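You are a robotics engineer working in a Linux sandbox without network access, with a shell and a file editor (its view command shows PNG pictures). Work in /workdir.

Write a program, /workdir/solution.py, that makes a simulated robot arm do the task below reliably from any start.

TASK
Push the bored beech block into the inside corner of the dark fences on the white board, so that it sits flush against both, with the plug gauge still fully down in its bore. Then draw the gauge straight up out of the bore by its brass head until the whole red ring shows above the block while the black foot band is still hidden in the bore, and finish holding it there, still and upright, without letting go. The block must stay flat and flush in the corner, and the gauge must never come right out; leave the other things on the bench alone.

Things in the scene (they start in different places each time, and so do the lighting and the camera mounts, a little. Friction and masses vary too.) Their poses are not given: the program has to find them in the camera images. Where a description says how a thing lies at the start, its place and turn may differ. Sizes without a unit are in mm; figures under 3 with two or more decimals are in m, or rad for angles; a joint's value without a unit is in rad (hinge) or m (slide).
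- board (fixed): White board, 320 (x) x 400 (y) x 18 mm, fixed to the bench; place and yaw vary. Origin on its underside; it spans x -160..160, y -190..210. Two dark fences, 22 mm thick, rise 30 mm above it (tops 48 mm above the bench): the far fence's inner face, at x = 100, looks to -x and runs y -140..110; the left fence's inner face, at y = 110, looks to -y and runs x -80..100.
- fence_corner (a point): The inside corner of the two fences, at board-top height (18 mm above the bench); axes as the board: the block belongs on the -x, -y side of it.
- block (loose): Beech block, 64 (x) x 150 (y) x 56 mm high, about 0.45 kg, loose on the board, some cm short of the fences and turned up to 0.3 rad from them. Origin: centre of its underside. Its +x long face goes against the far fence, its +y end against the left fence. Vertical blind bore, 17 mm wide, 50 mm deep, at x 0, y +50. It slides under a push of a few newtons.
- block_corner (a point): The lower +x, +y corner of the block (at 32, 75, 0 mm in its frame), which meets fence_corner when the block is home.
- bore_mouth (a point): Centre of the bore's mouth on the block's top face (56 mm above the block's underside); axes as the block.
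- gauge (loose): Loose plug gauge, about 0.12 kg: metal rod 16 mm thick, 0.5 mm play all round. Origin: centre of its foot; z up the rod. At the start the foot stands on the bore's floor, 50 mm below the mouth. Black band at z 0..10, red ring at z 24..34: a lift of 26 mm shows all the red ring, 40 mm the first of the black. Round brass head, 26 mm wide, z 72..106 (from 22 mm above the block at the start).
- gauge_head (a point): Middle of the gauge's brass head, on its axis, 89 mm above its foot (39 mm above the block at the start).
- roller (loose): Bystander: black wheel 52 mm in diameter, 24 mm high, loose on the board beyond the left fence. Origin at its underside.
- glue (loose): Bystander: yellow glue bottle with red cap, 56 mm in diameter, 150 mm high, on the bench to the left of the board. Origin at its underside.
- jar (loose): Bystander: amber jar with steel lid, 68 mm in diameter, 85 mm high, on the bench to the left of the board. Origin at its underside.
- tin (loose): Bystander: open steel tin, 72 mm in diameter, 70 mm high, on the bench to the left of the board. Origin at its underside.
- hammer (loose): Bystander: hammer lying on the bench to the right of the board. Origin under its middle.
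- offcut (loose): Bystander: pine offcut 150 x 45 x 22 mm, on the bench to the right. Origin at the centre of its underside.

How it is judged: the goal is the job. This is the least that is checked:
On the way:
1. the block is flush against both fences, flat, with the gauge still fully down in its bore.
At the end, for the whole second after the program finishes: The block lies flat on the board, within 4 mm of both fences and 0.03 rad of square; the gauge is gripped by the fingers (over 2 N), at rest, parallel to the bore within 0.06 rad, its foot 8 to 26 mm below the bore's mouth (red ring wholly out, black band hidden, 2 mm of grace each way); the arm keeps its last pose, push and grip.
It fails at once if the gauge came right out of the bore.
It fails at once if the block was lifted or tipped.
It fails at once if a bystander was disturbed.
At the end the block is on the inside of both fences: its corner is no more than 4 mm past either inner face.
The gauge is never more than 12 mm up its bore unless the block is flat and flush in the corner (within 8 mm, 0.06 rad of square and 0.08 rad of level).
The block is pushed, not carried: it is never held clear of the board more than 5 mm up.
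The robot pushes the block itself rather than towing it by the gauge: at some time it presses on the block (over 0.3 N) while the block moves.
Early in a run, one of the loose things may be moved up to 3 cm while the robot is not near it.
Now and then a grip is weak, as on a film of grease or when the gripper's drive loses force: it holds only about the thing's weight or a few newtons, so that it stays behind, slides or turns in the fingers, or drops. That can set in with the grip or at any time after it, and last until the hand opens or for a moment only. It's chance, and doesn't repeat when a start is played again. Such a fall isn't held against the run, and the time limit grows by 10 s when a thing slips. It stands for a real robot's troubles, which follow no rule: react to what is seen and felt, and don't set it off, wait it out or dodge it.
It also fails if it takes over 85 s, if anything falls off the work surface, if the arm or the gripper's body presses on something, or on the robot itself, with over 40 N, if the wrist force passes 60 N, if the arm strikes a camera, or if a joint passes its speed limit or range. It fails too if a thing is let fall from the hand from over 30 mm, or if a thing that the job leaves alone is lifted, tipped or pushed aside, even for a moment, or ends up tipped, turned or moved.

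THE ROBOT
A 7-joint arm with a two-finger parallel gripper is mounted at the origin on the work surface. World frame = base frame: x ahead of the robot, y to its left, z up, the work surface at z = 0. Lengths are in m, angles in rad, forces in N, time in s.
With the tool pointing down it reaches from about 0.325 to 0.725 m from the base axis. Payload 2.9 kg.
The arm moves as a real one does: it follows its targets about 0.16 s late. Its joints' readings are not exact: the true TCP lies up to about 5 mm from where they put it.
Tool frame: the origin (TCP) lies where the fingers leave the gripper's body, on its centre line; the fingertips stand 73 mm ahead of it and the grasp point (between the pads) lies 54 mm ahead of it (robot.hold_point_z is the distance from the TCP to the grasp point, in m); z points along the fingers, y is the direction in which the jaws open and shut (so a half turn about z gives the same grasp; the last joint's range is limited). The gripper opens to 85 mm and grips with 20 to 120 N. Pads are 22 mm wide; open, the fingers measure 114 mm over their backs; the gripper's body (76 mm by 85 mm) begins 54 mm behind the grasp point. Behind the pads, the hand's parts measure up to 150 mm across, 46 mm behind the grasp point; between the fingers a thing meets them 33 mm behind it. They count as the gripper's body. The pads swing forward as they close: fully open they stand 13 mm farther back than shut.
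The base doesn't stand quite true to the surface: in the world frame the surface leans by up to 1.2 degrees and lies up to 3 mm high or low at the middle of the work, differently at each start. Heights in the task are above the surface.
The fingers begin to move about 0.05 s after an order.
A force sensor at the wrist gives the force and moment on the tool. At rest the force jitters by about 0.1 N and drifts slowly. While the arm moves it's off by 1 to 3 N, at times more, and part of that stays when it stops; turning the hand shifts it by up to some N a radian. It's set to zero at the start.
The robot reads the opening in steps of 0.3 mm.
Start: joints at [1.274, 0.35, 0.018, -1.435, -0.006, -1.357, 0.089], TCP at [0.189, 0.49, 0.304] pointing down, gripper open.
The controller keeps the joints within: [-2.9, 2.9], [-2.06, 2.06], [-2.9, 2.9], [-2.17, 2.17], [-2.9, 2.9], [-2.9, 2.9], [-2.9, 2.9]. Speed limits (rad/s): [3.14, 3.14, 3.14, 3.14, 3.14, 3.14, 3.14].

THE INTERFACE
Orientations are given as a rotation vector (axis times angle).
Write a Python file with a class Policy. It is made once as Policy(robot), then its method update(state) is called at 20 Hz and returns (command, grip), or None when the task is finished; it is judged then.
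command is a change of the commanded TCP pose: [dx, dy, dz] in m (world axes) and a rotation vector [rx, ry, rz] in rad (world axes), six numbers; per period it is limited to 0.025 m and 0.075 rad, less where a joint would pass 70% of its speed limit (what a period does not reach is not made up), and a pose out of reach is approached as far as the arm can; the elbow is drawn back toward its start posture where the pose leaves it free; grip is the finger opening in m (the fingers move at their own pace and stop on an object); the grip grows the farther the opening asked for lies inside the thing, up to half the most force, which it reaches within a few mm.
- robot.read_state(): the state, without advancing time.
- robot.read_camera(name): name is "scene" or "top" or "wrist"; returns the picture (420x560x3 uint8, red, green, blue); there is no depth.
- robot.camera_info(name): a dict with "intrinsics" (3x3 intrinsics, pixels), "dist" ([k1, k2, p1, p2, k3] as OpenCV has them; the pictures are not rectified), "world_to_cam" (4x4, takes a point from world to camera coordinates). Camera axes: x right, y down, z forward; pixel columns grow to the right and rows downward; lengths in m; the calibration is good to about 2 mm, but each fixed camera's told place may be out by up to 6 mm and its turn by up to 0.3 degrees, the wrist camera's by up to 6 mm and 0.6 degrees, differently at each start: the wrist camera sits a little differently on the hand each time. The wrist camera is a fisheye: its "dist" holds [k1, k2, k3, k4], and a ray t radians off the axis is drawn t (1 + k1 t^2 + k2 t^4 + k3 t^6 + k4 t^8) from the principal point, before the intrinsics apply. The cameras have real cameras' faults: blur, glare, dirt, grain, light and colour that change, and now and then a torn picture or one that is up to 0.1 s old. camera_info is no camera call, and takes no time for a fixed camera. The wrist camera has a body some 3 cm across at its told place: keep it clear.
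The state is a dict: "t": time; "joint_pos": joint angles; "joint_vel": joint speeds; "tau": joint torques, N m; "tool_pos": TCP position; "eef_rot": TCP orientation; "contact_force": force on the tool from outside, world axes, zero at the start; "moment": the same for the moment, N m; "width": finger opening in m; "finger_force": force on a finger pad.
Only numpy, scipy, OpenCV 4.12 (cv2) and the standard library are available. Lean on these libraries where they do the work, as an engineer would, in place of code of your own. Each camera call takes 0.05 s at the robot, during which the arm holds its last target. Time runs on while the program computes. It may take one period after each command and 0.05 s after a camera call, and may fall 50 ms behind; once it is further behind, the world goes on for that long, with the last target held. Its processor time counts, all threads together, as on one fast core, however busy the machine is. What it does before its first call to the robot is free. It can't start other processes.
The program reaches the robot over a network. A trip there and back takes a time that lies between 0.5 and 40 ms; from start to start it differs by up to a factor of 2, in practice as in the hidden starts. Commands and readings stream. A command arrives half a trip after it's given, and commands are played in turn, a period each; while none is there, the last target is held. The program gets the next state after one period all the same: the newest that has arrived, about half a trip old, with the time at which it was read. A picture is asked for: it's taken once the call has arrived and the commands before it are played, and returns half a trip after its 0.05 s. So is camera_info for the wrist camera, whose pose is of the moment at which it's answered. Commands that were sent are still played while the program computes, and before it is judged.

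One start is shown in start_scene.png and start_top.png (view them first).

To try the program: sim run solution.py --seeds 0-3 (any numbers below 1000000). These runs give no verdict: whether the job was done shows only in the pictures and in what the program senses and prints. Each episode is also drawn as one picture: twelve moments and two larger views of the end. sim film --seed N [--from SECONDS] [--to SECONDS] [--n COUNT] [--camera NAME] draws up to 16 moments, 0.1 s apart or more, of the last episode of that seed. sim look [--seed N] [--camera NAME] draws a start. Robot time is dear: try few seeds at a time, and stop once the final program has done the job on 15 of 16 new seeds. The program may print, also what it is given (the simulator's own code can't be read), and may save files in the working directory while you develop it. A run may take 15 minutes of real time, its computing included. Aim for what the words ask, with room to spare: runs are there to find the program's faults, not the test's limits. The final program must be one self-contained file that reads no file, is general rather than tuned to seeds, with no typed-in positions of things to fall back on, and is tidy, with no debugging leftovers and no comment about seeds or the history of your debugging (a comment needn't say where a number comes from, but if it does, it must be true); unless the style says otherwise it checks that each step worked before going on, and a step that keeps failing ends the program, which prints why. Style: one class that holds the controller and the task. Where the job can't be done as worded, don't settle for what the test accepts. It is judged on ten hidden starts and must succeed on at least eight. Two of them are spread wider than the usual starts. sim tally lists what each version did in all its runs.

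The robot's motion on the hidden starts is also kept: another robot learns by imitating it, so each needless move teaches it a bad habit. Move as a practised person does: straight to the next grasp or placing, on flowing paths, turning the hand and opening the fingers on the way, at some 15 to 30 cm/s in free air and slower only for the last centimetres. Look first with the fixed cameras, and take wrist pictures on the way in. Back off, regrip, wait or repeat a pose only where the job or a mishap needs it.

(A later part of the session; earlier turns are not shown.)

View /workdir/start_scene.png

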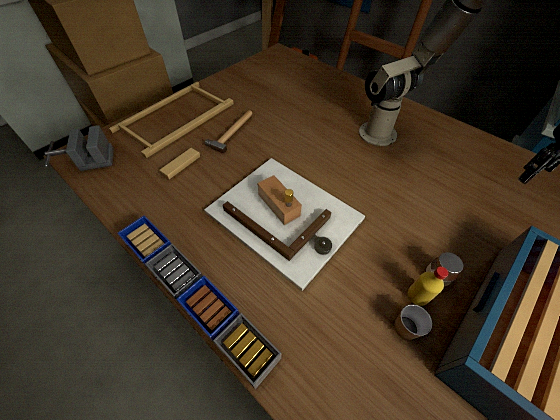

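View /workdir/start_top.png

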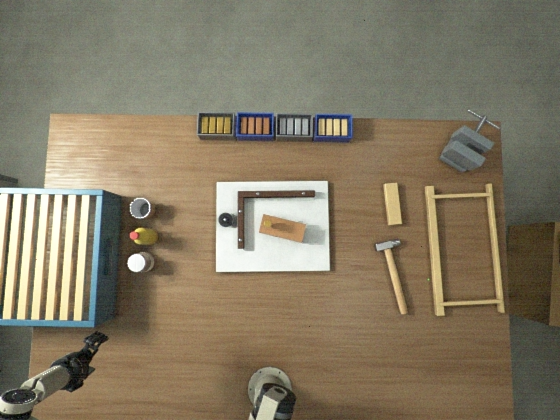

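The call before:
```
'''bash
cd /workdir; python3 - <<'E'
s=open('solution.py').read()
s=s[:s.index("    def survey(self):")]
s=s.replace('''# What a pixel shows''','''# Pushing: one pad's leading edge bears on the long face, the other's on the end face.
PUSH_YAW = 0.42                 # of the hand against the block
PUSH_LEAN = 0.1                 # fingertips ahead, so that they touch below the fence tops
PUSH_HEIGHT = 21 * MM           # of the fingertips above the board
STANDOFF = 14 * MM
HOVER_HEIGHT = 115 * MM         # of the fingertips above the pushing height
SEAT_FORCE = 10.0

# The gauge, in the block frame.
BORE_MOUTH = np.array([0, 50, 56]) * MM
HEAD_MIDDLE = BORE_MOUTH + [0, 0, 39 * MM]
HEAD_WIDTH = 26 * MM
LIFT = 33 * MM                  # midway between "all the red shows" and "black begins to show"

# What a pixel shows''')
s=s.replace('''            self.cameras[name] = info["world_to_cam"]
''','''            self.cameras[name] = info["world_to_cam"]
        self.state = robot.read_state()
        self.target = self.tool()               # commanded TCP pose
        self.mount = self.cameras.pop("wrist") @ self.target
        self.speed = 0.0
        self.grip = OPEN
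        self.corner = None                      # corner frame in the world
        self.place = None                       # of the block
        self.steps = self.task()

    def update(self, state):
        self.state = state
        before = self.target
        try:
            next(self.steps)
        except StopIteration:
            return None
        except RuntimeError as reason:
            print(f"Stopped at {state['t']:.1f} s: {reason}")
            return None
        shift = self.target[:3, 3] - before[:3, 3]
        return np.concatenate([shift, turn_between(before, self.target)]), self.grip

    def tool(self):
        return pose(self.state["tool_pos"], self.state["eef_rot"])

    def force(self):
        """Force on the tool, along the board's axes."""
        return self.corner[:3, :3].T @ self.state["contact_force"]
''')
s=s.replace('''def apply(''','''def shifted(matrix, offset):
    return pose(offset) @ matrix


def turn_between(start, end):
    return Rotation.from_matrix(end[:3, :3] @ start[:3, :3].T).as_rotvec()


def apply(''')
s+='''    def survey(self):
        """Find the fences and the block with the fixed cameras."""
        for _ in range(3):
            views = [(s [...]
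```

```text
seed 1: ran (16.13 s, 0.22 s of it while the program computed)
  peaks (forces smoothed over 0.04 s; joint_speed as a share of its limit): {'wrist_N': 18.31, 'joint_speed': 0.23}
  printed:
    fit t=0.01 [669.7  140.72  16.41] [  0.27   0.49 223.84] blk [-75.32 -76.98 -44.08] share 0.97 cpu 20
    fit t=0.01 [678.97 131.35  15.92] [  1.78   1.25 227.75] blk [-77.78 -76.73 -52.43] share 1.00 cpu 20
    fit t=3.11 [682.05 133.17  10.96] [ -0.05   2.13 222.07] blk [-75.9  -76.9  -50.61] share 0.74 cpu 28
    fit t=3.67 [681.2  136.93  11.96] [ -2.53   5.94 215.44] blk [-77.17 -78.98 -43.21] share 0.87 cpu 31
    fit t=8.62 [679.22 135.04  18.48] [  4.15   3.97 223.79] blk [ 0.1   0.73 -0.79] share 0.97 cpu 23
    fit t=10.14 [678.38 136.42  15.52] [  6.69   8.91 221.79] blk [  1.3    0.42 -20.28] share 0.81 cpu 26
    fit t=11.15 [675.86 135.34  16.55] [  6.18   9.78 222.74] blk [ 9.32  0.99 26.24] share 0.67 cpu 18
    fit t=11.81 [676.06 135.44  19.13] [  6.54  10.22 222.81] blk [ 9.25 -1.2  23.39] share 0.07 cpu 25
    log 0
seed 1 drawn, picture: /workdir/pics/film_13_1.png
1 run
[('transit', 0.0083), ('down', 3.6667), ('push', 4.3167), ('seat', 6.0667), ('hop', 8.625), ('close', 11.8083), ('lift', 13.075)]
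0.01 cmd [-402.6  454.9  275.0] err [ 0.7 -1.8 -0.0] rot [ 0.0 -0.0 -0.0] F [ 0.2 -0.2 -0.1] w 85.3 ff 0.0 move
0.39 cmd [-401.2  451.4  275.0] err [ 2.1 -5.3 -0.2] rot [-0.2  0.1 -0.4] F [-0.0 -0.0  0.6] w 85.3 ff 0.0 move
0.44 cmd [-399.3  446.1  275.0] err [  4.2 -10.7  -0.2] rot [-0.2 -0.0 -1.3] F [-0.4  0.2  0.5] w 85.0 ff 0.0 move
0.49 cmd [-396.6  439.1  274.9] err [  6.5 -17.5  -0.3] rot [-0.2 -0.2 -4.1] F [-0.4  0.8  0.5] w 85.0 ff 0.0 move
0.54 cmd [-393.3  430.3  274.8] err [  8.7 -24.5  -0.7] rot [ 0.3  0.1 -6.8] F [-0.2  1.6  0.7] w 85.0 ff 0.0 move
0.59 cmd [-389.4  419.8  274.7] err [ 10.3 -31.1  -1.7] rot [-0.4  1.5 -9.2] F [-0.3  1.1  0.6] w 85.0 ff 0.0 move
0.64 cmd [-384.8  407.5  274.5] err [ 11.9 -37.7  -2.7] rot [ -0.8   3.1 -12.8] F [-0.5  0.8  0.1] w 85.0 ff 0.0 move
0.69 cmd [-379.5  393.5  274.2] err [ 13.6 -44.2  -3.8] rot [ -0.6   4.7 -18.4] F [-0.3  1.1 -0.1] w 85.0 ff 0.0 move
0.74 cmd [-374.2  379.4  273.9] err [ 15.0 -49.3  -4.7] rot [ -0.7   4.5 -24.3] F [-0.2  1.3 -0.2] w 85.0 ff 0.0 move
0.79 cmd [-369.0  365.4  273.6] err [ 16.0 -52.8  -5.4] rot [ -0.3   4.0 -30.9] F [-0.4  0.9  0.7] w 85.0 ff 0.0 move
0.84 cmd [-363.7  351.3  273.2] err [ 16.6 -55.0  -5.8] rot [  0.6   3.5 -37.7] F [-0.6  0.7  1.0] w 85.0 ff 0.0 move
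0.89 cmd [-358.4  337.3  272.8] err [ 16.8 -56.2  -6.2] rot [  1.5   3.0 -44.1] F [-0.3  0.1  0.7] w 85.0 ff 0.0 move
0.94 cmd [-353.1  323.3  272.4] err [ 16.8 -56.9  -6.6] rot [  2.5   2.6 -50.2] F [-0.4  0.9  0.5] w 85.0 ff 0.0 move
0.99 cmd [-347.9  309.2  271.9] err [ 16.8 -57.2  -6.9] rot [  3.4   2.1 -56.0] F [-0.0 -0.1  0.8] w 85.0 ff 0.0 move
1.04 cmd [-342.6  295.2  271.4] err [ 16.8 -57.4  -7.1] rot [  4.2   1.5 -61.5] F [-0.7  0.0  1.9] w 85.0 ff 0.0 move
1.09 cmd [-337.3  281.2  270.8] err [ 16.8 -57.4  -7.4] rot [  5.0   1.0 -66.6] F [-1.1  1.0  0.8] w 85.0 ff 0.0 move
1.14 cmd [-332.0  267.1  270.2] err [ 16.8 -57.5  -7.6] rot [  5.7   0.6 -71.2] F [-1.2  0.5 -0.4] w 85.0 ff 0.0 move
1.19 cmd [-326.8  253.1  269.6] err [ 16.8 -57.5  -7.8] rot [  6.4   0.1 -75.4] F [-0.6  0.2  0.0] w 85.0 ff 0.0 move
1.24 cmd [-321.5  239.1  268.9] err [ 16.8 -57.5  -8.0] rot [  7.0  -0.3 -79.2] F [-0.4  0.2  0.5] w 85.0 ff 0.0 move
1.29 cmd [-316.2  225.1  268.2] err [ 16.8 -57.4  -8.2] rot [  7.6  -0.6 -82.5] F [-0.3  0.1  1.8] w 85.0 ff 0.0 move
1.34 cmd [-311.0  211.0  267.4] err [ 16.9 -57.4  -8.4] rot [  8.3  -1.1 -85.4] F [0.5 0.1 1.4] w 85.0 ff 0.0 move
1.39 cmd [-305.7  197.0  266.6] err [ 17.1 -57.2  -8.6] rot [  9.5  -2.1 -87.8] F [0.9 0.5 0.4] w 85.0 ff 0.0 move
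1.44 cmd [-300.4  183.0  265.8] err [ 17.6 -56.9  -8.7] rot [ 11.4  -3.8 -89.8] F [ 1.7  0.3 -0.2] w 85.0 ff 0.0 move
1.49 cmd [-295.2  169.0  264.9] err [ 17.7 -56.9  -8.9] rot [ 11.7  -4.1 -91.2] F [-0.2  0.6  0.9] w 85.0 ff 0.0 move
1.54 cmd [-289.9  155.0  263.9] err [ 17.7 -57.0  -9.1] rot [ 11.8  -4.3 -92.3] F [-0.3  0.4  1.0] w 85.0 ff 0.0 move
1.59 cmd [-284.6  141.0  262.9] err [ 17.8 -57.0  -9.3] rot [ 11.9  -4.5 -93.0] F [-0.7  1.8 -0.2] w 85.0 ff 0.0 move
1.64 cmd [-279.4  126.9  261.8] err [ 17.8 -57.0  -9.5] rot [ 12.0  -4.6 -93.2] F [-0.8  2.0  0.0] w 85.0 ff 0.0 move
1.69 cmd [-274.1  112.9  260.7] err [ 17.9 -57.1  -9.9] rot [ 11.6  -4.5 -93.0] F [-0.5 -0.0  0.1] w 85.0 ff 0.0 move
1.74 cmd [-268.8   99.0  259.5] err [ 18.1 -57.1 -10.9] rot [ 10.2  -3.3 -92.3] F [-1.0  0.7 -0.2] w 85.0 ff 0.0 move
1.79 cmd [-263.6   85.0  258.2] err [ 18.3 -57.0 -12.2] rot [  8.3  -1.4 -91.1] F [-1.3  1.4  1.7] w 85.0 ff 0.0 move
1.84 cmd [-258.3   71.0  256.8] err [ 18.7 -56.8 -12.6] rot [  7.8  -1.2 -89.5] F [0.0 0.5 2.7] w 85.0 ff 0.0 move
1.89 cmd [-253.1   57.0  255.4] err [ 19.5 -56.6 -12.2] rot [  8.2  -2.5 -87.5] F [-0.4  0.3  2.0] w 85.0 ff 0.0 move
1.94 cmd [-247.8   43.0  253.9] err [ 20.8 -56.4 -11.3] rot [  9.2  -5.4 -84.8] F [ 1.0  0.9 -0.3] w 85.0 ff 0.0 move
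1.99 cmd [-242.6   29.1  252.3] err [ 21.4 -56.3 -11.2] rot [  9.2  -6.4 -81.8] F [-0.6  0.4  0.3] w 85.0 ff 0.0 move
2.04 cmd [-237.3   15.1  250.6] err [ 21.5 -56.5 -11.5] rot [  8.6  -6.1 -78.5] F [-0.7  0.6  1.0] w 85.0 ff 0.0 move
2.09 cmd [-232.1    1.2  248.8] err [ 21.6 -56.7 -11.9] rot [  7.9  -5.7 -74.7] F [0.4 0.1 0.3] w 85.0 ff 0.0 move
2.14 cmd [-226.8  -12.7  246.8] err [ 21.7 -56.8 -12.4] rot [  7.2  -5.2 -70.5] F [0.3 1.8 0.3] w 85.0 ff 0.0 move
2.19 cmd [-221.6  -26.6  244.8] err [ 21.7 -57.0 -12.9] rot [  6.5  -4.7 -65.7] F [1.1 1.3 0.0] w 85.0 ff 0.0 move
2.24 cmd [-216.4  -40.5  242.5] err [ 21.7 -57.1 -13.5] rot [  5.7  -4.1 -60.6] F [1.3 0.6 0.1] w 85.0 ff 0.0 move
2.29 cmd [-211.2  -54.4  240.1] err [ 21.7 -57.2 -14.1] rot [  4.8  -3.4 -54.9] F [1.0 0.4 1.5] w 85.0 ff 0.0 move
2.34 cmd [-206.0  -68.2  237.6] err [ 21.7 -57.3 -14.8] rot [  3.9  -2.7 -48.8] F [-0.2  0.9  1.1] w 85.0 ff 0.0 move
2.39 cmd [-200.8  -82.0  234.8] err [ 21.7 -57.3 -15.6] rot [  2.9  -1.9 -42.1] F [0.4 0.7 1.5] w 85.0 ff 0.0 move
2.44 cmd [-195.6  -95.7  231.7] err [ 21.9 -56.7 -16.7] rot [  2.3  -0.8 -33.8] F [-0.9 -0.0  0.8] w 85.0 ff 0.0 move
2.49 cmd [-190.4 -109.4  228.3] err [ 22.1 -55.5 -17.9] rot [  2.1   0.3 -24.1] F [0.2 0.3 0.7] w 85.0 ff 0.0 move
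2.54 cmd [-185.3 -123.0  224.6] err [ 22.2 -54.9 -19.2] rot [  1.4   1.3 -15.5] F [-0.5  0.5  0.9] w 85.0 ff 0.0 move
2.59 cmd [-180.2 -136.5  220.4] err [ 22.1 -54.8 -20.7] rot [ 0.6  2.1 -9.5] F [-0.0  1.0  0.8] w 85.0 ff 0.0 move
2.64 cmd [-175.2 -149.8  215.6] err [ 21.8 -54.6 -22.6] rot [ 0.1  3.0 -5.6] F [0.4 0.4 1.3] w 85.0 ff 0.0 move
2.69 cmd [-170.3 -162.8  210.0] err [ 21.5 -54.0 -24.9] rot [-0.1  3.8 -2.8] F [-0.4 -0.3  1.4] w 85.0 ff 0.0 move
2.74 cmd [-166.0 -174.1  203.8] err [ 20.6 -51.8 -27.4] rot [-0.1  4.3 -1.1] F [-0.8 -0.4  2.4] w 85.0 ff 0.0 move
2.79 cmd [-162.4 -183.5  197.2] err [ 19.2 -47.8 -29.9] rot [-0.1  4.3 -0.2] F [-0.4  0.1  2.1] w 85.0 ff 0.0 move
2.84 cmd [-159.7 -190.5  190.0] err [ 17.2 -41.8 -32.3] rot [-0.1  3.2  0.5] F [-0.2 -0.3  1.1] w 85.0 ff 0.0 move
2.89 cmd [-158.1 -194.8  182.5] err [ 14.5 -33.5 -34.2] rot [-0.1  3.1  1.9] F [-0.2  0.6  1.1] w 85.0 ff 0.0 move
2.94 cmd [-157.4 -196.4  175.7] err [ 11.7 -23.0 -35.1] rot [-0.1  3.2  4.6] F [-0.6 -0.3  1.5] w 85.0 ff 0.0 move
2.99 cmd [-157.4 -196.6  174.1] err [  9.4 -11.5 -30.1] rot [-0.2  3.1  9.7] F [-0.4  0.0  0.5] w 85.0 ff 0.0 move
3.04 cmd [-156.8 -196.9  168.4] err [  8.6  -2.9 -29.0] rot [ 1.7  2.7 12.8] F [-1.2 -2.9  0.3] w 85.0 ff 0.0 move
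3.21 cmd [-155.8 -197.4  162.5] err [  3.0   2.6 -20.6] rot [-3.2  4.7  9.9] F [ 0.2 -0.4 -0.3] w 85.0 ff 0.0 move
3.26 cmd [-154.6 -198.0  156.7] err [  2.4   1.9 -24.7] rot [-3.9  7.3  8.1] F [0.1 0.1 1.0] w 85.0 ff 0.0 move
3.31 cmd [-153.3 -198.6  150.8] err [  1.7   1.1 -27.7] rot [-4.6  9.8  6.6] F [-0.6  0.6  0.7] w 85.0 ff 0.0 move
3.36 cmd [-152.1 -199.3  145.0] err [  0.5   0.4 -30.1] rot [-5.3 13.0  5.1] F [-1.2  0.3  0.8] w 85.0 ff 0.0 move
3.41 cmd [-150.9 -199.9  139.2] err [ -0.8  -0.2 -31.7] rot [-5.9 16.1  3.8] F [ 0.7 -0.5  1.6] w 85.0 ff 0.0 move
3.46 cmd [-149.8 -200.4  133.5] err [ -1.2  -1.1 -31.8] rot [-7.1 16.0  2.9] F [-0.3 -0.1  1.4] w 85.0 ff 0.0 move
3.51 cmd [-149.0 -200.8  128.3] err [ -1.5  -1.9 -30.6] rot [-8.5 14.6  3.2] F [-1.0  0.4  0.9] w 85.0 ff 0.0 move
3.56 cmd [-148.7 -201.0  124.4] err [ -2.3  -2.0 -28.3] rot [-8.6 13.2  3.0] F [-0.7 -0.1  0.3] w 85.0 ff 0.0 move
3.61 cmd [-148.6 -201.0  119.8] err [ -3.2  -1.8 -26.9] rot [-8.0 12.0  2.6] F [-0.1  0.2 -0.2] w 85.0 ff 0.0 move
3.72 cmd [-148.5 -201.0  114.8] err [ -4.0  -1.0 -21.0] rot [-7.5  9.7  3.1] F [-0.2  0.2  0.1] w 85.0 ff 0.0 move
3.77 cmd [-148.4 -200.9  109.8] err [ -4.1  -0.3 -22.9] rot [-7.1 10.3  3.9] F [-0.1  0.4  0.5] w 85.0 ff 0.0 move
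3.82 cmd [-148.2 -200.8  104.8] err [ -4.2   0.4 -24.5] rot [-6.9 11.3  4.6] F [ 0.3 -0.1  0.8] w 85.0 ff 0.0 move
3.87 cmd [-148.0 -200.6   99.8] err [ -3.9   0.9 -25.4] rot [-7.0 11.5  5.1] F [-0.5  0.1  0.4] w 85.0 ff 0.0 move
3.92 cmd [-147.7 -200.3   94.8] err [ -3.6   1.3 -25.9] rot [-7.2 11.4  5.6] F [-0.8  0.5  0.2] w 85.0 ff 0.0 move
3.97 cmd [-147.3 -199.9   89.9] err [ -3.2   1.8 -26.1] rot [-7.2 11.3  5.9] F [-0.5  0.2 -0.4] w 85.0 ff 0.0 move
4.02 cmd [-146.7 -199.3   85.2] err [ -2.7   2.4 -25.8] rot [-7.2 11.1  6.2] F [-0.5  0.3  0.4] w 85.0 ff 0.0 move
4.07 cmd [-145.8 -198.5   81.2] err [ -2.0   3.1 -24.9] rot [-7.0 10.8  6.4] F [0.1 0.6 0.9] w 85.0 ff 0.0 move
4.12 cmd [-144.4 -197.4   78.0] err [ -0.9   4.1 -23.1] rot [-6.8 10.3  6.5] F [ 0.0 -0.3  1.1] w 85.0 ff 0.0 move
4.17 cmd [-142.3 -195.9   76.5] err [  0.9   5.3 -19.9] rot [-6.5  9.8  6.8] F [-0.5  0.1  0.6] w 85.0 ff 0.0 move
4.22 cmd [-140.0 -194.7   76.4] err [  2.7   6.1 -15.6] rot [-6.3  9.2  7.3] F [-0.4 -0.4  0.5] w 85.0 ff 0.0 move
4.27 cmd [-140.0 -194.7   76.4] err [  1.9   5.7 -11.9] rot [-6.1  8.6  8.2] F [-0.1 -0.2  0.5] w 85.0 ff 0.0 move
4.32 cmd [-137.8 -193.7   76.4] err [ 3.1  6.4 -9.1] rot [-5.9  8.2  9.6] F [ 0.3 -0.3  0.4] w 85.0 ff 0.0 move
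4.37 cmd [-135.3 -192.2   76.4] err [ 4.8  6.9 -7.0] rot [-5.6  6.7  9.9] F [-0.3 -0.5  1.1] w 85.0 ff 0.0 move
4.42 cmd [-132.6 -190.4   76.4] err [ 6.6  7.1 -5.6] rot [-6.0  5.4  9.7] F [-0.0 -0.3  1.0] w 85.0 ff 0.0 move
4.47 cmd [-129.7 -188.3   76.4] err [ 8.6  7.6 -4.3] rot [-6.3  3.1 10.1] F [-1.2  0.3  0.4] w 85.0 ff 0.2 move
4.52 cmd [-127.0 -186.1   76.4] err [ 9.8  9.2 -3.9] rot [-5.5  3.1 11.1] F [-2.1  0.2  2.0] w 85.0 ff 0.9 move
4.57 cmd [-124.3 -183.9   76.4] err [ 9.7 11.3 -4.1] rot [-5.0  5.7 14.5] F [-1.0 -0.7  0.9] w 85.0 ff 0.4 move
4.62 cmd [-121.6 -181.6   76.3] err [ 9.3 12.5 -4.3] rot [-4.3  8.0 15.9] F [-0.9 -1.1  0.3] w 85.0 ff 0.3 move
4.67 cmd [-119.0 -179.3   76.3] err [ 8.7 12.5 -4.6] rot [-4.6  8.6 16.1] F [-1.0 -1.1 -0.0] w 85.0 ff 0.4 move
4.72 cmd [-116.4 -177.0   76.3] err [ 8.3 12.5 -4.8] rot [-5.2  8.7 19.4] F [-0.5 -1.0 -0.1] w 85.0 ff 0.5 move
4.77 cmd [-113.8 -174.6   76.3] err [ 7.9 12.3 -4.8] rot [-5.8  8.5 23.7] F [-0.6 -0.8 -0.3] w 85.0 ff 0.5 move
4.82 cmd [-111.3 -172.2   76.3] err [ 7.6 12.0 -4.9] rot [-6.0  8.4 23.6] F [-0.8 -0.5 -0.5] w 85.0 ff 0.5 move
4.87 cmd [-108.8 -169.8   76.3] err [ 7.3 11.8 -5.0] rot [-6.0  8.4 21.8] F [-0.5 -0.6 -0.4] w 85.0 ff 0.5 move
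4.92 cmd [-106.3 -167.3   76.3] err [ 7.1 11.7 -5.1] rot [-5.9  8.5 20.9] F [-1.0 -0.5 -0.7] w 85.0 ff 0.5 move
4.97 cmd [-103.7 -164.9   76.2] err [ 6.9 11.6 -5.2] rot [-5.9  8.6 20.0] F [-1.2 -1.3 -0.3] w 85.0 ff 0.6 move
5.02 cmd [-101.3 -162.4   76.2] err [ 6.7 11.5 -5.2] rot [-5.9  8.6 19.3] F [-1.0 -0.9  0.2] w 85.0 ff 0.5 move
5.07 cmd [ -98.8 -160.0   76.2] err [ 6.6 11.5 -5.3] rot [-5.8  8.6 18.6] F [-1.2 -0.9 -0.4] w 85.0 ff 0.6 move
5.12 cmd [ -96.3 -157.5   76.2] err [ 6.5 11.5 -5.3] rot [-5.8  8.6 18.0] F [-0.8 -0.7 -0.3] w 85.0 ff 0.5 move
5.17 cmd [ -93.9 -155.0   76.2] err [ 6.4 11.5 -5.4] rot [-5.8  8.6 17.4] F [-1.0 -0.8 -0.3] w 85.0 ff 0.5 move
5.22 cmd [ -91.4 -152.5   76.2] err [ 6.4 11.5 -5.4] rot [-5.8  8.6 16.8] F [-0.7 -0.3 -0.5] w 85.0 ff 0.6 move
5.27 cmd [ -89.0 -150.0   76.2] err [ 6.3 11.6 -5.4] rot [-5.8  8.6 16.2] F [-0.7 -0.5 -0.9] w 85.0 ff 0.5 move
5.32 cmd [ -86.6 -147.4   76.1] err [ 6.3 11.6 -5.4] rot [-5.8  8.6 15.5] F [-1.2 -0.7 -0.0] w 85.0 ff 0.5 move
5.37 cmd [ -84.2 -144.9   76.1] err [ 6.2 11.7 -5.4] rot [-5.8  8.6 14.7] F [-1.0 -0.8 -0.4] w 85.0 ff 0.6 move
5.42 cmd [ -81.7 -142.4   76.1] err [ 6.2 11.7 -5.4] rot [-5.8  8.6 13.9] F [-0.8 -0.9 -1.0] w 85.0 ff 0.6 move
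5.47 cmd [ -79.3 -139.8   76.1] err [ 6.1 11.8 -5.5] rot [-5.8  8.6 12.9] F [-1.0 -0.6 -0.4] w 85.0 ff 0.6 move
5.52 cmd [ -77.0 -137.3   76.1] err [ 6.1 11.8 -5.5] rot [-5.9  8.5 11.9] F [-0.8 -0.7  0.1] w 85.0 ff 0.6 move
5.57 cmd [ -74.6 -134.7   76.1] err [ 6.1 11.8 -5.5] rot [-5.9  8.5 10.7] F [ 0.2 -0.6  0.0] w 85.0 ff 0.6 move
5.62 cmd [ -72.2 -132.1   76.0] err [ 6.1 11.9 -5.5] rot [-5.9  8.5  9.5] F [-1.0 -0.3 -0.5] w 85.0 ff 0.6 move
5.67 cmd [ -69.9 -129.7   76.0] err [ 5.9 11.8 -5.5] rot [-5.9  8.5  8.3] F [-0.8 -1.0 -0.5] w 85.0 ff 0.6 move
5.72 cmd [ -67.9 -127.5   76.0] err [ 5.5 11.4 -5.5] rot [-5.9  8.5  7.5] F [-1.2 -0.6 -1.0] w 85.0 ff 0.6 move
5.77 cmd [ -66.2 -125.6   76.0] err [ 4.9 10.8 -5.5] rot [-5.9  8.5  6.9] F [-0.9 -0.5 -0.6] w 85.0 ff 0.6 move
5.82 cmd [ -64.7 -123.9   76.0] err [ 4.1  9.9 -5.4] rot [-6.0  8.6  6.5] F [-1.0 -0.5 -0.9] w 85.0 ff 0.5 move
5.87 cmd [ -63.5 -122.6   76.0] err [ 3.1  8.8 -5.4] rot [-6.0  8.6  6.2] F [-0.5 -0.6 -0.3] w 85.0 ff 0.5 move
5.92 cmd [ -62.5 -121.5   76.0] err [ 2.1  7.7 -5.4] rot [-6.1  8.6  5.9] F [-1.0 -0.2 -0.7] w 85.0 ff 0.5 move
5.97 cmd [ -61.8 -120.7   76.0] err [ 1.0  6.6 -5.4] rot [-5.9  8.7  4.3] F [-1.4 -0.6 -0.7] w 85.0 ff 0.7 move
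6.02 cmd [ -61.6 -120.6   76.0] err [-0.2  5.2 -5.4] rot [-5.0  8.8 -2.8] F [-1.4 -0.5 -0.1] w 85.0 ff 0.8 move
6.07 cmd [ -61.2 -120.2   76.0] err [-0.9  4.4 -5.4] rot [-5.0  8.5 -0.8] F [-1.1 -1.0  0.5] w 85.0 ff 0.5 
6.12 cmd [ -60.9 -119.8   76.0] err [-1.4  3.7 -5.4] rot [-4.9  8.3 -0.4] F [-2.2 -0.7  0.1] w 85.0 ff 1.2 
6.17 cmd [ -60.6 -119.4   76.0] err [-1.3  3.7 -5.3] rot [-4.3  6.8  0.4] F [-4.1 -1.6  1.1] w 85.0 ff 1.8 
6.22 cmd [ -60.4 -119.0   76.0] err [-1.2  4.1 -5.3] rot [-3.3  5.9  1.1] F [-5.5 -1.5  2.0] w 85.0 ff 2.5 
6.27 cmd [ -60.2 -118.6   76.0] err [-1.3  4.4 -5.4] rot [-0.6  5.3 -0.8] F [-6.7 -1.3  2.8] w 85.0 ff 3.1 
6.32 cmd [ -60.1 -118.2   75.9] err [-1.3  4.7 -5.4] rot [ 1.6  4.8 -2.5] F [-7.4 -1.4  2.9] w 85.0 ff 3.4 
6.37 cmd [ -60.0 -117.8   75.9] err [-1.3  5.0 -5.5] rot [ 3.1  4.4 -3.6] F [-8.0 -2.1  3.2] w 85.0 ff 3.7 
6.42 cmd [ -59.9 -117.4   75.9] err [-1.3  5.3 -5.5] rot [ 3.8  4.1 -3.1] F [-8.0 -1.7  3.7] w 85.0 ff 3.8 
6.47 cmd [ -59.9 -117.0   75.9] err [-1.2  5.7 -5.5] rot [ 4.5  3.9 -2.8] F [-8.3 -1.6  3.8] w 85.0 ff 3.9 
6.52 cmd [ -59.8 -116.6   75.9] err [-1.2  6.1 -5.5] rot [ 5.2  3.7 -2.4] F [-8.7 -1.6  4.3] w 85.0 ff 4.1 
< truncated lines 137-162 >
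...6   75.9] err [-2.1  9.7 -4.2] rot [11.4 -0.5  1.2] F [-9.2 -4.2  9.5] w 85.0 ff 5.3 
7.87 cmd [ -60.6 -107.3   75.8] err [-2.0  9.7 -4.2] rot [11.5 -0.6  1.3] F [-9.3 -4.3  9.3] w 85.0 ff 5.4 
7.92 cmd [ -60.5 -107.0   75.8] err [-2.0  9.8 -4.2] rot [11.5 -0.6  1.3] F [-9.6 -4.3  9.3] w 85.0 ff 5.4 
7.97 cmd [ -60.5 -106.8   75.8] err [-2.0  9.8 -4.2] rot [11.7 -0.7  1.3] F [-9.1 -4.9  9.3] w 85.0 ff 5.5 
8.02 cmd [ -60.5 -106.5   75.8] err [-2.0 10.1 -4.2] rot [12.0 -0.6  1.5] F [-9.2 -4.9  9.4] w 85.0 ff 5.5 
8.07 cmd [ -60.4 -106.3   75.8] err [-1.9 10.3 -4.3] rot [12.3 -0.5  1.6] F [-9.1 -5.2  9.0] w 85.0 ff 5.7 
8.12 cmd [ -60.4 -106.0   75.8] err [-1.9 10.5 -4.3] rot [12.6 -0.4  1.8] F [-9.2 -5.7  9.2] w 85.0 ff 5.7 
8.17 cmd [ -60.4 -105.8   75.8] err [-1.9 10.7 -4.3] rot [12.9 -0.3  2.0] F [-9.0 -5.9  8.9] w 85.0 ff 5.8 
8.22 cmd [ -60.3 -105.6   75.8] err [-1.8 10.8 -4.3] rot [13.2 -0.2  2.1] F [-8.9 -6.1  8.7] w 85.0 ff 5.9 
8.27 cmd [ -60.3 -105.4   75.8] err [-1.8 11.0 -4.3] rot [13.4 -0.2  2.2] F [-9.0 -6.5  8.6] w 85.0 ff 6.0 
8.32 cmd [ -60.3 -105.3   75.8] err [-1.8 11.1 -4.2] rot [13.6 -0.2  2.5] F [-9.2 -6.7  8.5] w 85.0 ff 6.8 
8.37 cmd [ -60.2 -105.1   75.8] err [-1.7 11.2 -4.2] rot [13.8 -0.1  2.6] F [-9.2 -6.8  8.8] w 85.0 ff 6.8 
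8.42 cmd [ -60.2 -104.9   75.8] err [-1.7 11.4 -4.2] rot [14.1 -0.1  2.7] F [-9.0 -7.0  8.7] w 85.0 ff 6.9 
8.47 cmd [ -60.2 -104.8   75.8] err [-1.6 11.5 -4.2] rot [14.3 -0.1  2.8] F [-9.0 -7.3  8.5] w 85.0 ff 7.0 
8.52 cmd [ -60.1 -104.6   75.8] err [-1.6 11.6 -4.3] rot [14.5 -0.1  2.9] F [-9.2 -7.3  8.6] w 85.0 ff 7.1 
8.57 cmd [ -61.6 -105.3   76.1] err [-3.1 10.9 -4.0] rot [14.6 -0.1  3.0] F [-9.2 -7.5  8.4] w 85.0 ff 7.2 move
8.68 cmd [ -63.6 -106.9   77.5] err [-5.1  9.3 -2.6] rot [15.1 -0.1  3.3] F [-9.0 -7.8  8.5] w 85.0 ff 7.3 move
8.72 cmd [ -65.2 -109.1   80.5] err [-6.6  7.1  0.4] rot [15.3  0.4  3.8] F [-7.9 -7.8  7.6] w 85.0 ff 7.0 move
8.78 cmd [ -66.3 -111.8   85.1] err [-7.6  4.4  4.9] rot [15.3  1.7  5.2] F [-5.5 -7.5  4.5] w 85.0 ff 6.0 move
8.82 cmd [ -66.9 -114.7   91.0] err [-7.8  1.6 10.6] rot [15.1  2.9  8.2] F [-1.8 -6.5 -1.1] w 85.0 ff 3.8 move
8.88 cmd [ -67.1 -117.6   98.4] err [-7.4 -1.2 17.1] rot [14.9  3.4 10.1] F [-0.7 -4.1 -3.4] w 85.0 ff 2.6 move
8.93 cmd [ -67.0 -120.3  107.1] err [-7.3 -3.7 23.3] rot [14.1  5.6 10.1] F [-0.2 -3.3 -3.9] w 85.0 ff 2.3 move
8.97 cmd [ -66.8 -121.9  117.0] err [-6.3 -5.3 28.9] rot [10.6  4.6 18.7] F [-0.1 -3.9 -3.2] w 85.0 ff 2.4 move
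9.03 cmd [ -66.8 -122.1  121.5] err [-4.6 -4.9 28.2] rot [ 5.9  2.5 16.2] F [ 0.4 -3.4 -2.2] w 85.0 ff 1.1 move
9.07 cmd [ -66.7 -121.7  131.5] err [-3.0 -4.5 31.7] rot [-3.2 -0.2 16.6] F [-1.0 -3.0 -2.4] w 85.0 ff 1.3 move
9.12 cmd [ -66.4 -120.6  141.4] err [-3.1 -2.9 33.4] rot [-9.2  3.8 13.6] F [-0.3 -1.7 -1.0] w 85.0 ff 1.3 move
9.18 cmd [ -65.7 -118.5  151.2] err [-2.8 -0.2 35.0] rot [-13.4   9.0  11.2] F [ 0.0 -0.1  0.2] w 85.0 ff 0.0 move
9.22 cmd [ -64.6 -115.4  160.6] err [-1.9  3.1 35.8] rot [-17.9  13.9  10.5] F [ 0.7 -0.4  0.6] w 85.0 ff 0.0 move
9.28 cmd [ -63.0 -111.1  169.5] err [-0.7  6.8 35.7] rot [-23.0  18.5   9.9] F [-0.3  0.1  0.6] w 85.0 ff 0.0 move
9.32 cmd [ -61.0 -105.6  177.5] err [ 0.9 11.1 34.5] rot [-28.8  22.7  11.5] F [-0.6  0.1  0.6] w 85.0 ff 0.0 move
9.38 cmd [-58.4 -98.8 184.5] err [ 2.8 16.7 32.1] rot [-31.6  26.3  12.9] F [-1.2 -1.2  0.4] w 85.0 ff 0.0 move
9.43 cmd [-55.5 -91.0 190.0] err [ 4.6 22.2 28.4] rot [-33.5  29.4  13.7] F [-0.6 -0.2  0.6] w 85.0 ff 0.0 move
9.47 cmd [-52.2 -82.5 193.8] err [ 6.3 26.8 23.7] rot [-35.1  31.8  13.8] F [-0.9 -0.5  0.6] w 85.0 ff 0.0 move
9.53 cmd [-48.7 -73.4 196.1] err [ 7.8 30.7 18.1] rot [-36.1  33.2  13.7] F [-1.0 -0.3  0.5] w 85.0 ff 0.0 move
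9.57 cmd [-45.1 -64.1 196.6] err [ 9.0 33.6 11.8] rot [-36.6  33.9  13.5] F [0.1 0.5 1.4] w 85.0 ff 0.0 move
9.62 cmd [-41.5 -54.8 195.6] err [ 9.9 35.4  3.8] rot [-36.5  35.5  13.2] F [-0.9 -1.0  1.2] w 85.0 ff 0.0 move
9.68 cmd [-38.0 -45.9 192.8] err [10.0 36.2 -5.8] rot [-35.8  38.8  12.7] F [ 0.1 -0.5  1.6] w 85.0 ff 0.0 move
9.72 cmd [-35.1 -38.5 188.9] err [  9.4  34.9 -13.5] rot [-34.2  38.6  12.2] F [ 0.1 -0.9  1.4] w 85.0 ff 0.0 move
9.78 cmd [-32.8 -32.7 184.1] err [  8.4  31.6 -19.4] rot [-31.9  35.2  11.8] F [-0.6 -0.4  2.0] w 85.0 ff 0.0 move
9.82 cmd [-31.2 -28.7 179.0] err [  6.8  26.6 -23.9] rot [-29.1  31.1  11.0] F [ 0.5 -0.0  1.9] w 85.0 ff 0.0 move
9.88 cmd [-30.2 -26.2 174.0] err [  4.6  19.9 -26.9] rot [-26.1  26.9   9.0] F [ 0.1 -0.2  1.8] w 85.0 ff 0.0 move
9.93 cmd [-29.7 -25.1 169.6] err [  2.2  12.1 -27.8] rot [-22.0  23.1   4.4] F [-0.3 -0.0  0.9] w 85.0 ff 0.0 move
9.97 cmd [-29.6 -24.9 166.2] err [  0.1   3.6 -26.4] rot [-19.8  18.2  -1.0] F [-0.0  3.1  0.6] w 85.0 ff 0.0 move
10.03 cmd [-29.6 -24.8 165.7] err [ -1.0  -0.1 -21.5] rot [-16.5  13.1  -1.2] F [0.3 1.3 0.6] w 85.0 ff 0.0 move
10.07 cmd [-29.3 -24.7 163.5] err [ -1.4  -0.1 -18.9] rot [-11.9  10.0   0.2] F [ 0.2 -0.5  0.5] w 85.0 ff 0.0 move
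10.19 cmd [-28.9 -24.7 161.0] err [ -3.5  -0.9 -14.9] rot [-9.5 11.4 -0.2] F [0.1 0.8 0.9] w 85.0 ff 0.0 move
10.24 cmd [-28.6 -24.6 158.5] err [ -3.8  -0.2 -16.1] rot [-8.4 13.6 -2.8] F [-0.2 -0.2  1.2] w 85.0 ff 0.0 move
10.29 cmd [-28.3 -24.5 156.2] err [ -4.2   0.1 -17.0] rot [-7.9 15.8 -5.6] F [ 0.3 -0.5  1.1] w 85.0 ff 0.0 move
10.34 cmd [-28.0 -24.4 154.2] err [ -4.3   0.2 -17.0] rot [-7.6 16.5 -7.4] F [ 0.2 -0.5  1.2] w 85.0 ff 0.0 move
10.39 cmd [-27.8 -24.3 152.4] err [ -4.1   0.1 -16.0] rot [-7.3 15.5 -7.8] F [-0.2 -0.0  0.7] w 85.0 ff 0.0 move
10.44 cmd [-27.6 -24.3 150.9] err [ -4.0   0.0 -14.8] rot [-6.8 14.2 -6.9] F [-0.2 -0.1  1.4] w 85.0 ff 0.0 move
10.49 cmd [-27.4 -24.2 149.7] err [ -3.8   0.3 -13.5] rot [-6.3 13.0 -4.7] F [ 0.1 -0.1  0.6] w 85.0 ff 0.0 move
10.54 cmd [-27.3 -24.2 148.7] err [ -3.7   0.8 -12.3] rot [-5.7 12.0 -1.8] F [-0.5 -0.3  0.2] w 85.0 ff 0.0 move
10.59 cmd [-27.2 -24.1 148.1] err [ -3.7   1.0 -11.0] rot [-5.4 11.1  0.7] F [ 0.1 -0.1  0.5] w 85.0 ff 0.0 move
10.64 cmd [-27.1 -24.1 147.9] err [-3.8  1.0 -9.5] rot [-5.3 10.4  2.4] F [-0.2 -0.3  0.5] w 85.0 ff 0.0 move
10.69 cmd [-27.1 -24.1 147.9] err [-3.9  0.9 -8.2] rot [-5.3  9.9  3.7] F [-0.4 -0.3  0.6] w 85.0 ff 0.0 settle
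10.74 cmd [-27.1 -24.1 147.9] err [-3.9  0.9 -7.2] rot [-5.4  9.5  4.5] F [-0.0  0.0  0.6] w 85.0 ff 0.0 settle
10.79 cmd [-27.1 -24.1 147.9] err [-4.0  0.9 -6.5] rot [-5.4  9.3  5.1] F [-0.2  0.2  0.8] w 85.0 ff 0.0 settle
10.84 cmd [-27.1 -24.1 147.9] err [-4.0  0.9 -6.1] rot [-5.4  9.2  5.5] F [-0.2  0.1  0.8] w 85.0 ff 0.0 settle
10.89 cmd [-27.1 -24.1 147.9] err [-4.0  0.9 -5.9] rot [-5.4  9.2  5.7] F [-0.1  0.2  0.7] w 85.0 ff 0.0 settle
10.94 cmd [-27.1 -24.1 147.9] err [-4.0  0.9 -5.7] rot [-5.4  9.2  6.0] F [-0.1  0.1  1.0] w 85.0 ff 0.0 settle
10.99 cmd [-27.1 -24.1 147.9] err [-3.9  0.9 -5.7] rot [-5.4  9.2  6.1] F [ 0.1 -0.1  0.7] w 85.0 ff 0.0 settle
11.04 cmd [-27.1 -24.1 147.9] err [-3.9  0.8 -5.6] rot [-5.4  9.1  6.2] F [-0.2 -0.0  0.8] w 85.0 ff 0.0 settle
11.09 cmd [-26.9 -24.1 147.9] err [-3.7  1.0 -5.5] rot [-4.6  9.3  6.8] F [-0.2 -0.0  0.8] w 85.0 ff 0.0 move
11.20 cmd [-26.4 -24.1 148.1] err [-3.1  1.6 -5.3] rot [-4.0  9.3 12.9] F [-0.2  0.0  0.8] w 85.0 ff 0.0 move
11.25 cmd [-25.7 -24.1 148.3] err [-2.4  1.9 -5.1] rot [-3.9  9.5 27.3] F [-0.1  0.0  0.8] w 85.0 ff 0.0 move
11.30 cmd [-24.9 -24.1 148.6] err [-1.6  2.0 -4.8] rot [-4.0  9.7 44.5] F [-0.4 -0.1  0.7] w 85.0 ff 0.0 move
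11.35 cmd [-24.3 -24.0 148.8] err [-1.2  1.9 -4.2] rot [-4.3  9.4 48.2] F [-0.0  0.3  0.7] w 85.0 ff 0.0 move
11.40 cmd [-24.0 -24.0 148.9] err [-1.0  1.6 -3.4] rot [-4.6  8.5 41.0] F [-0.1 -0.1  0.5] w 85.0 ff 0.0 move
11.45 cmd [-24.0 -24.0 148.9] err [-1.0  1.4 -2.7] rot [-4.5  6.7 30.8] F [-0.5 -0.2  0.3] w 85.0 ff 0.0 settle
11.50 cmd [-24.0 -24.0 148.9] err [-1.3  1.3 -2.7] rot [-4.5  5.5 22.1] F [-0.4 -0.0  0.4] w 85.0 ff 0.0 settle
11.55 cmd [-24.0 -24.0 148.9] err [-2.0  1.4 -3.2] rot [-4.6  6.1 16.0] F [-0.2 -0.1  1.0] w 85.0 ff 0.0 settle
11.60 cmd [-24.0 -24.0 148.9] err [-2.6  1.4 -3.8] rot [-4.8  6.8 12.2] F [-0.4  0.2  0.7] w 85.0 ff 0.0 settle
11.65 cmd [-24.0 -24.0 148.9] err [-3.0  1.4 -4.2] rot [-5.0  7.3  9.8] F [-0.3 -0.2  0.6] w 85.0 ff 0.0 settle
11.70 cmd [-24.0 -24.0 148.9] err [-3.2  1.4 -4.5] rot [-5.2  7.6  8.3] F [-0.5 -0.1  0.4] w 85.0 ff 0.0 settle
11.75 cmd [-24.0 -24.0 148.9] err [-3.4  1.3 -4.7] rot [-5.3  7.9  7.4] F [-0.2  0.1  0.6] w 85.0 ff 0.0 settle
11.86 cmd [-24.0 -24.0 148.9] err [-3.7  1.3 -5.1] rot [-5.5  8.3  6.6] F [-0.4 -0.0  0.7] w 85.0 ff 0.0 settle
11.91 cmd [-24.0 -24.0 148.9] err [-3.7  1.3 -5.2] rot [-5.5  8.5  6.4] F [-0.3  0.0  0.7] w 80.4 ff 0.0 settle
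11.96 cmd [-24.0 -24.0 148.9] err [-3.8  1.2 -5.2] rot [-5.6  8.5  6.3] F [-0.3 -0.1  0.6] w 74.0 ff 0.0 settle
12.01 cmd [-24.0 -24.0 148.9] err [-3.8  1.2 -5.3] rot [-5.6  8.6  6.2] F [-0.2 -0.3  0.6] w 66.9 ff 0.0 settle
12.06 cmd [-24.0 -24.0 148.9] err [-3.9  1.2 -5.3] rot [-5.6  8.6  6.2] F [-0.3 -0.0  0.7] w 59.9 ff 0.0 settle
12.11 cmd [-24.0 -24.0 148.9] err [-3.9  1.2 -5.3] rot [-5.6  8.6  6.2] F [-0.4 -0.3  0.5] w 52.5 ff 0.0 settle
12.16 cmd [-24.0 -24.0 148.9] err [-3.9  1.2 -5.4] rot [-5.6  8.7  6.2] F [-0.2 -0.1  0.6] w 44.8 ff 0.0 settle
12.21 cmd [-24.0 -24.0 148.9] err [-3.9  1.2 -5.4] rot [-5.7  8.7  6.1] F [-0.3  0.0  0.6] w 36.8 ff 0.0 settle
12.26 cmd [-24.0 -24.0 148.9] err [-3.8  0.8 -5.4] rot [-6.5  7.9  6.1] F [-1.3  3.9  4.1] w 29.2 ff 2.1 settle
12.31 cmd [-24.0 -24.0 148.9] err [-3.8  0.7 -5.8] rot [-5.4  8.1  4.2] F [-2.2  0.6  3.4] w 24.3 ff 58.6 settle
12.36 cmd [-24.0 -24.0 148.9] err [-3.7  1.3 -5.8] rot [-5.4  7.8  6.2] F [-2.2  1.3  4.1] w 24.3 ff 59.0 settle
12.41 cmd [-24.0 -24.0 148.9] err [-3.8  1.2 -5.8] rot [-5.1  8.0  5.7] F [-2.2 -0.0  4.3] w 24.3 ff 58.8 settle
12.46 cmd [-24.0 -24.0 148.9] err [-3.8  1.1 -5.8] rot [-5.2  8.0  5.6] F [-2.0  0.4  4.3] w 24.3 ff 58.8 settle
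12.51 cmd [-24.0 -24.0 148.9] err [-3.8  1.2 -5.8] rot [-5.1  7.9  5.7] F [-2.1  0.5  4.7] w 24.3 ff 58.8 settle
12.56 cmd [-24.0 -24.0 148.9] err [-3.8  1.1 -5.8] rot [-5.1  8.0  5.7] F [-1.8  0.3  4.4] w 24.3 ff 58.8 settle
12.61 cmd [-24.0 -24.0 148.9] err [-3.8  1.1 -5.8] rot [-5.1  7.9  5.7] F [-2.0  0.5  4.6] w 24.3 ff 58.8 settle
12.66 cmd [-24.0 -24.0 148.9] err [-3.8  1.1 -5.8] rot [-5.1  8.0  5.7] F [-2.1  0.5  4.6] w 24.3 ff 58.8 settle
12.71 cmd [-24.0 -24.0 148.9] err [-3.8  1.1 -5.8] rot [-5.1  8.0  5.7] F [-1.9  0.3  4.8] w 24.3 ff 58.8 settle
12.76 cmd [-24.0 -24.0 148.9] err [-3.8  1.1 -5.8] rot [-5.2  7.9  5.7] F [-2.0  0.7  4.6] w 24.3 ff 58.8 settle
12.81 cmd [-24.0 -24.0 148.9] err [-3.8  1.1 -5.8] rot [-5.1  8.0  5.7] F [-2.0  0.5  4.5] w 24.3 ff 58.8 settle
12.86 cmd [-24.0 -24.0 148.9] err [-3.8  1.1 -5.8] rot [-5.2  7.9  5.7] F [-2.2  0.7  4.6] w 24.3 ff 58.8 settle
12.91 cmd [-24.0 -24.0 148.9] err [-3.8  1.2 -5.8] rot [-5.3  7.9  5.8] F [-2.0  0.9  4.6] w 24.3 ff 58.8 settle
12.96 cmd [-24.0 -24.0 148.9] err [-3.8  1.2 -5.8] rot [-5.3  7.9  5.8] F [-2.0  1.0  4.7] w 24.3 ff 58.8 settle
13.01 cmd [-24.0 -24.0 149.1] err [-3.8  1.2 -5.5] rot [-5.3  7.9  5.9] F [-2.2  1.0  4.7] w 24.3 ff 58.8 move
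13.12 cmd [-24.0 -24.0 149.7] err [-3.8  1.2 -5.0] rot [-5.3  7.9  5.9] F [-1.9  1.3  4.9] w 24.3 ff 58.8 move
13.18 cmd [-24.0 -24.0 150.4] err [-3.8  1.2 -4.3] rot [-5.4  7.9  5.8] F [-2.2  0.8  4.9] w 24.3 ff 58.9 move
13.22 cmd [-24.0 -24.0 151.4] err [-3.8  1.2 -3.3] rot [-5.5  7.9  5.9] F [-2.3  0.8  4.9] w 24.3 ff 58.9 move
13.28 cmd [-24.0 -24.0 152.6] err [-3.8  1.2 -2.0] rot [-5.6  7.9  5.9] F [-2.5  0.7  5.0] w 24.3 ff 58.9 move
13.32 cmd [-24.0 -24.0 154.1] err [-3.8  1.2 -0.5] rot [-5.7  7.8  5.9] F [-2.3  0.8  5.1] w 24.3 ff 58.9 move
13.38 cmd [-24.0 -24.0 155.9] err [-3.8  1.2  1.2] rot [-5.8  7.8  5.9] F [-2.7  0.8  4.5] w 24.3 ff 58.9 move
13.43 cmd [-24.0 -24.0 157.9] err [-3.8  1.2  3.2] rot [-5.9  7.5  6.0] F [-2.2  0.3  1.4] w 24.3 ff 58.7 move
13.47 cmd [-24.0 -24.0 159.9] err [-3.8  1.2  4.9] rot [-5.9  6.5  6.0] F [-1.1  0.2 -0.9] w 24.3 ff 58.8 move
13.53 cmd [-24.0 -24.0 161.9] err [-3.9  1.2  6.0] rot [-5.9  5.7  6.0] F [-0.5  0.1 -1.0] w 24.3 ff 58.8 move
13.57 cmd [-24.0 -24.0 163.9] err [-3.9  1.2  6.9] rot [-5.8  4.6  6.3] F [-0.4 -0.1 -0.6] w 24.3 ff 58.8 move
13.62 cmd [-24.0 -24.0 165.9] err [-3.9  1.2  7.9] rot [-5.6  3.3  6.3] F [ 0.1 -0.3 -1.1] w 24.3 ff 58.8 move
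13.68 cmd [-24.0 -24.0 167.9] err [-3.9  1.3  8.0] rot [-5.6  3.1  6.5] F [-0.1 -0.4 -1.0] w 24.3 ff 58.8 move
13.72 cmd [-24.0 -24.0 169.9] err [-3.9  1.3  7.3] rot [-5.8  3.7  6.5] F [-0.3 -0.1 -1.1] w 24.3 ff 58.8 move
13.78 cmd [-24.0 -24.0 171.9] err [-4.0  1.2  6.3] rot [-5.5  4.9  6.3] F [ 0.1 -0.3 -0.7] w 24.3 ff 58.8 move
13.82 cmd [-24.0 -24.0 173.9] err [-4.0  1.2  5.5] rot [-5.4  5.9  6.1] F [ 0.1 -0.1 -1.3] w 24.3 ff 58.8 move
13.88 cmd [-24.0 -24.0 175.7] err [-4.0  1.2  4.6] rot [-5.4  6.5  6.1] F [-0.0 -0.2 -0.5] w 24.3 ff 58.8 move
13.93 cmd [-24.0 -24.0 177.3] err [-4.0  1.2  3.7] rot [-5.5  7.0  6.0] F [-0.4  0.2 -0.7] w 24.3 ff 58.8 move
13.97 cmd [-24.0 -24.0 178.6] err [-3.9  1.2  2.7] rot [-5.5  7.5  6.1] F [-0.3  0.1 -0.4] w 24.3 ff 58.8 move
14.03 cmd [-24.0 -24.0 179.8] err [-3.9  1.2  1.7] rot [-5.6  7.9  6.2] F [-0.6 -0.2 -0.9] w 24.3 ff 58.9 move
14.07 cmd [-24.0 -24.0 180.7] err [-3.9  1.2  0.6] rot [-5.6  8.2  6.1] F [-0.4  0.1 -0.5] w 24.3 ff 58.9 move
14.12 cmd [-24.0 -24.0 181.4] err [-3.9  1.2 -0.4] rot [-5.6  8.4  6.2] F [-0.4  0.1 -0.6] w 24.3 ff 58.9 move
14.18 cmd [-24.0 -24.0 181.8] err [-3.9  1.2 -1.4] rot [-5.7  8.5  6.2] F [-0.2  0.1 -0.1] w 24.3 ff 58.9 move
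14.22 cmd [-24.0 -24.0 181.9] err [-3.9  1.2 -2.6] rot [-5.7  8.6  6.2] F [-0.6  0.1 -0.2] w 24.3 ff 58.9 move
14.28 cmd [-24.0 -24.0 181.9] err [-3.9  1.2 -3.6] rot [-5.7  8.7  6.2] F [-0.6  0.1 -0.4] w 24.3 ff 58.9 settle
14.32 cmd [-24.0 -24.0 181.9] err [-3.9  1.2 -4.3] rot [-5.7  8.7  6.2] F [-0.7  0.2 -0.5] w 24.3 ff 58.9 settle
14.38 cmd [-24.0 -24.0 181.9] err [-3.9  1.2 -4.8] rot [-5.7  8.8  6.2] F [-0.8  0.1 -0.5] w 24.3 ff 58.9 settle
14.43 cmd [-24.0 -24.0 181.9] err [-3.9  1.2 -5.0] rot [-5.7  8.7  6.1] F [-0.5 -0.0 -0.8] w 24.3 ff 58.9 settle
14.47 cmd [-24.0 -24.0 181.9] err [-3.9  1.2 -5.2] rot [-5.7  8.7  6.1] F [-0.6  0.2 -0.9] w 24.3 ff 58.9 settle
14.53 cmd [-24.0 -24.0 181.9] err [-3.9  1.2 -5.3] rot [-5.7  8.7  6.1] F [-0.7  0.2 -0.9] w 24.3 ff 58.9 settle
14.57 cmd [-24.0 -24.0 181.9] err [-3.9  1.2 -5.3] rot [-5.7  8.7  6.1] F [-0.5  0.2 -0.8] w 24.3 ff 58.8 settle
14.62 cmd [-24.0 -24.0 181.9] err [-3.9  1.2 -5.3] rot [-5.7  8.7  6.1] F [-0.5  0.1 -0.9] w 24.3 ff 58.8 settle
14.68 cmd [-24.0 -24.0 181.9] err [-3.9  1.2 -5.4] rot [-5.7  8.7  6.1] F [-0.4  0.1 -1.0] w 24.3 ff 58.8 settle
14.72 cmd [-24.0 -24.0 181.9] err [-3.9  1.2 -5.4] rot [-5.7  8.7  6.1] F [-0.6  0.1 -0.8] w 24.3 ff 58.8 settle
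14.78 cmd [-24.0 -24.0 181.9] err [-3.9  1.2 -5.4] rot [-5.7  8.7  6.1] F [-0.4  0.1 -0.9] w 24.3 ff 58.8 
film_13_1.png
```

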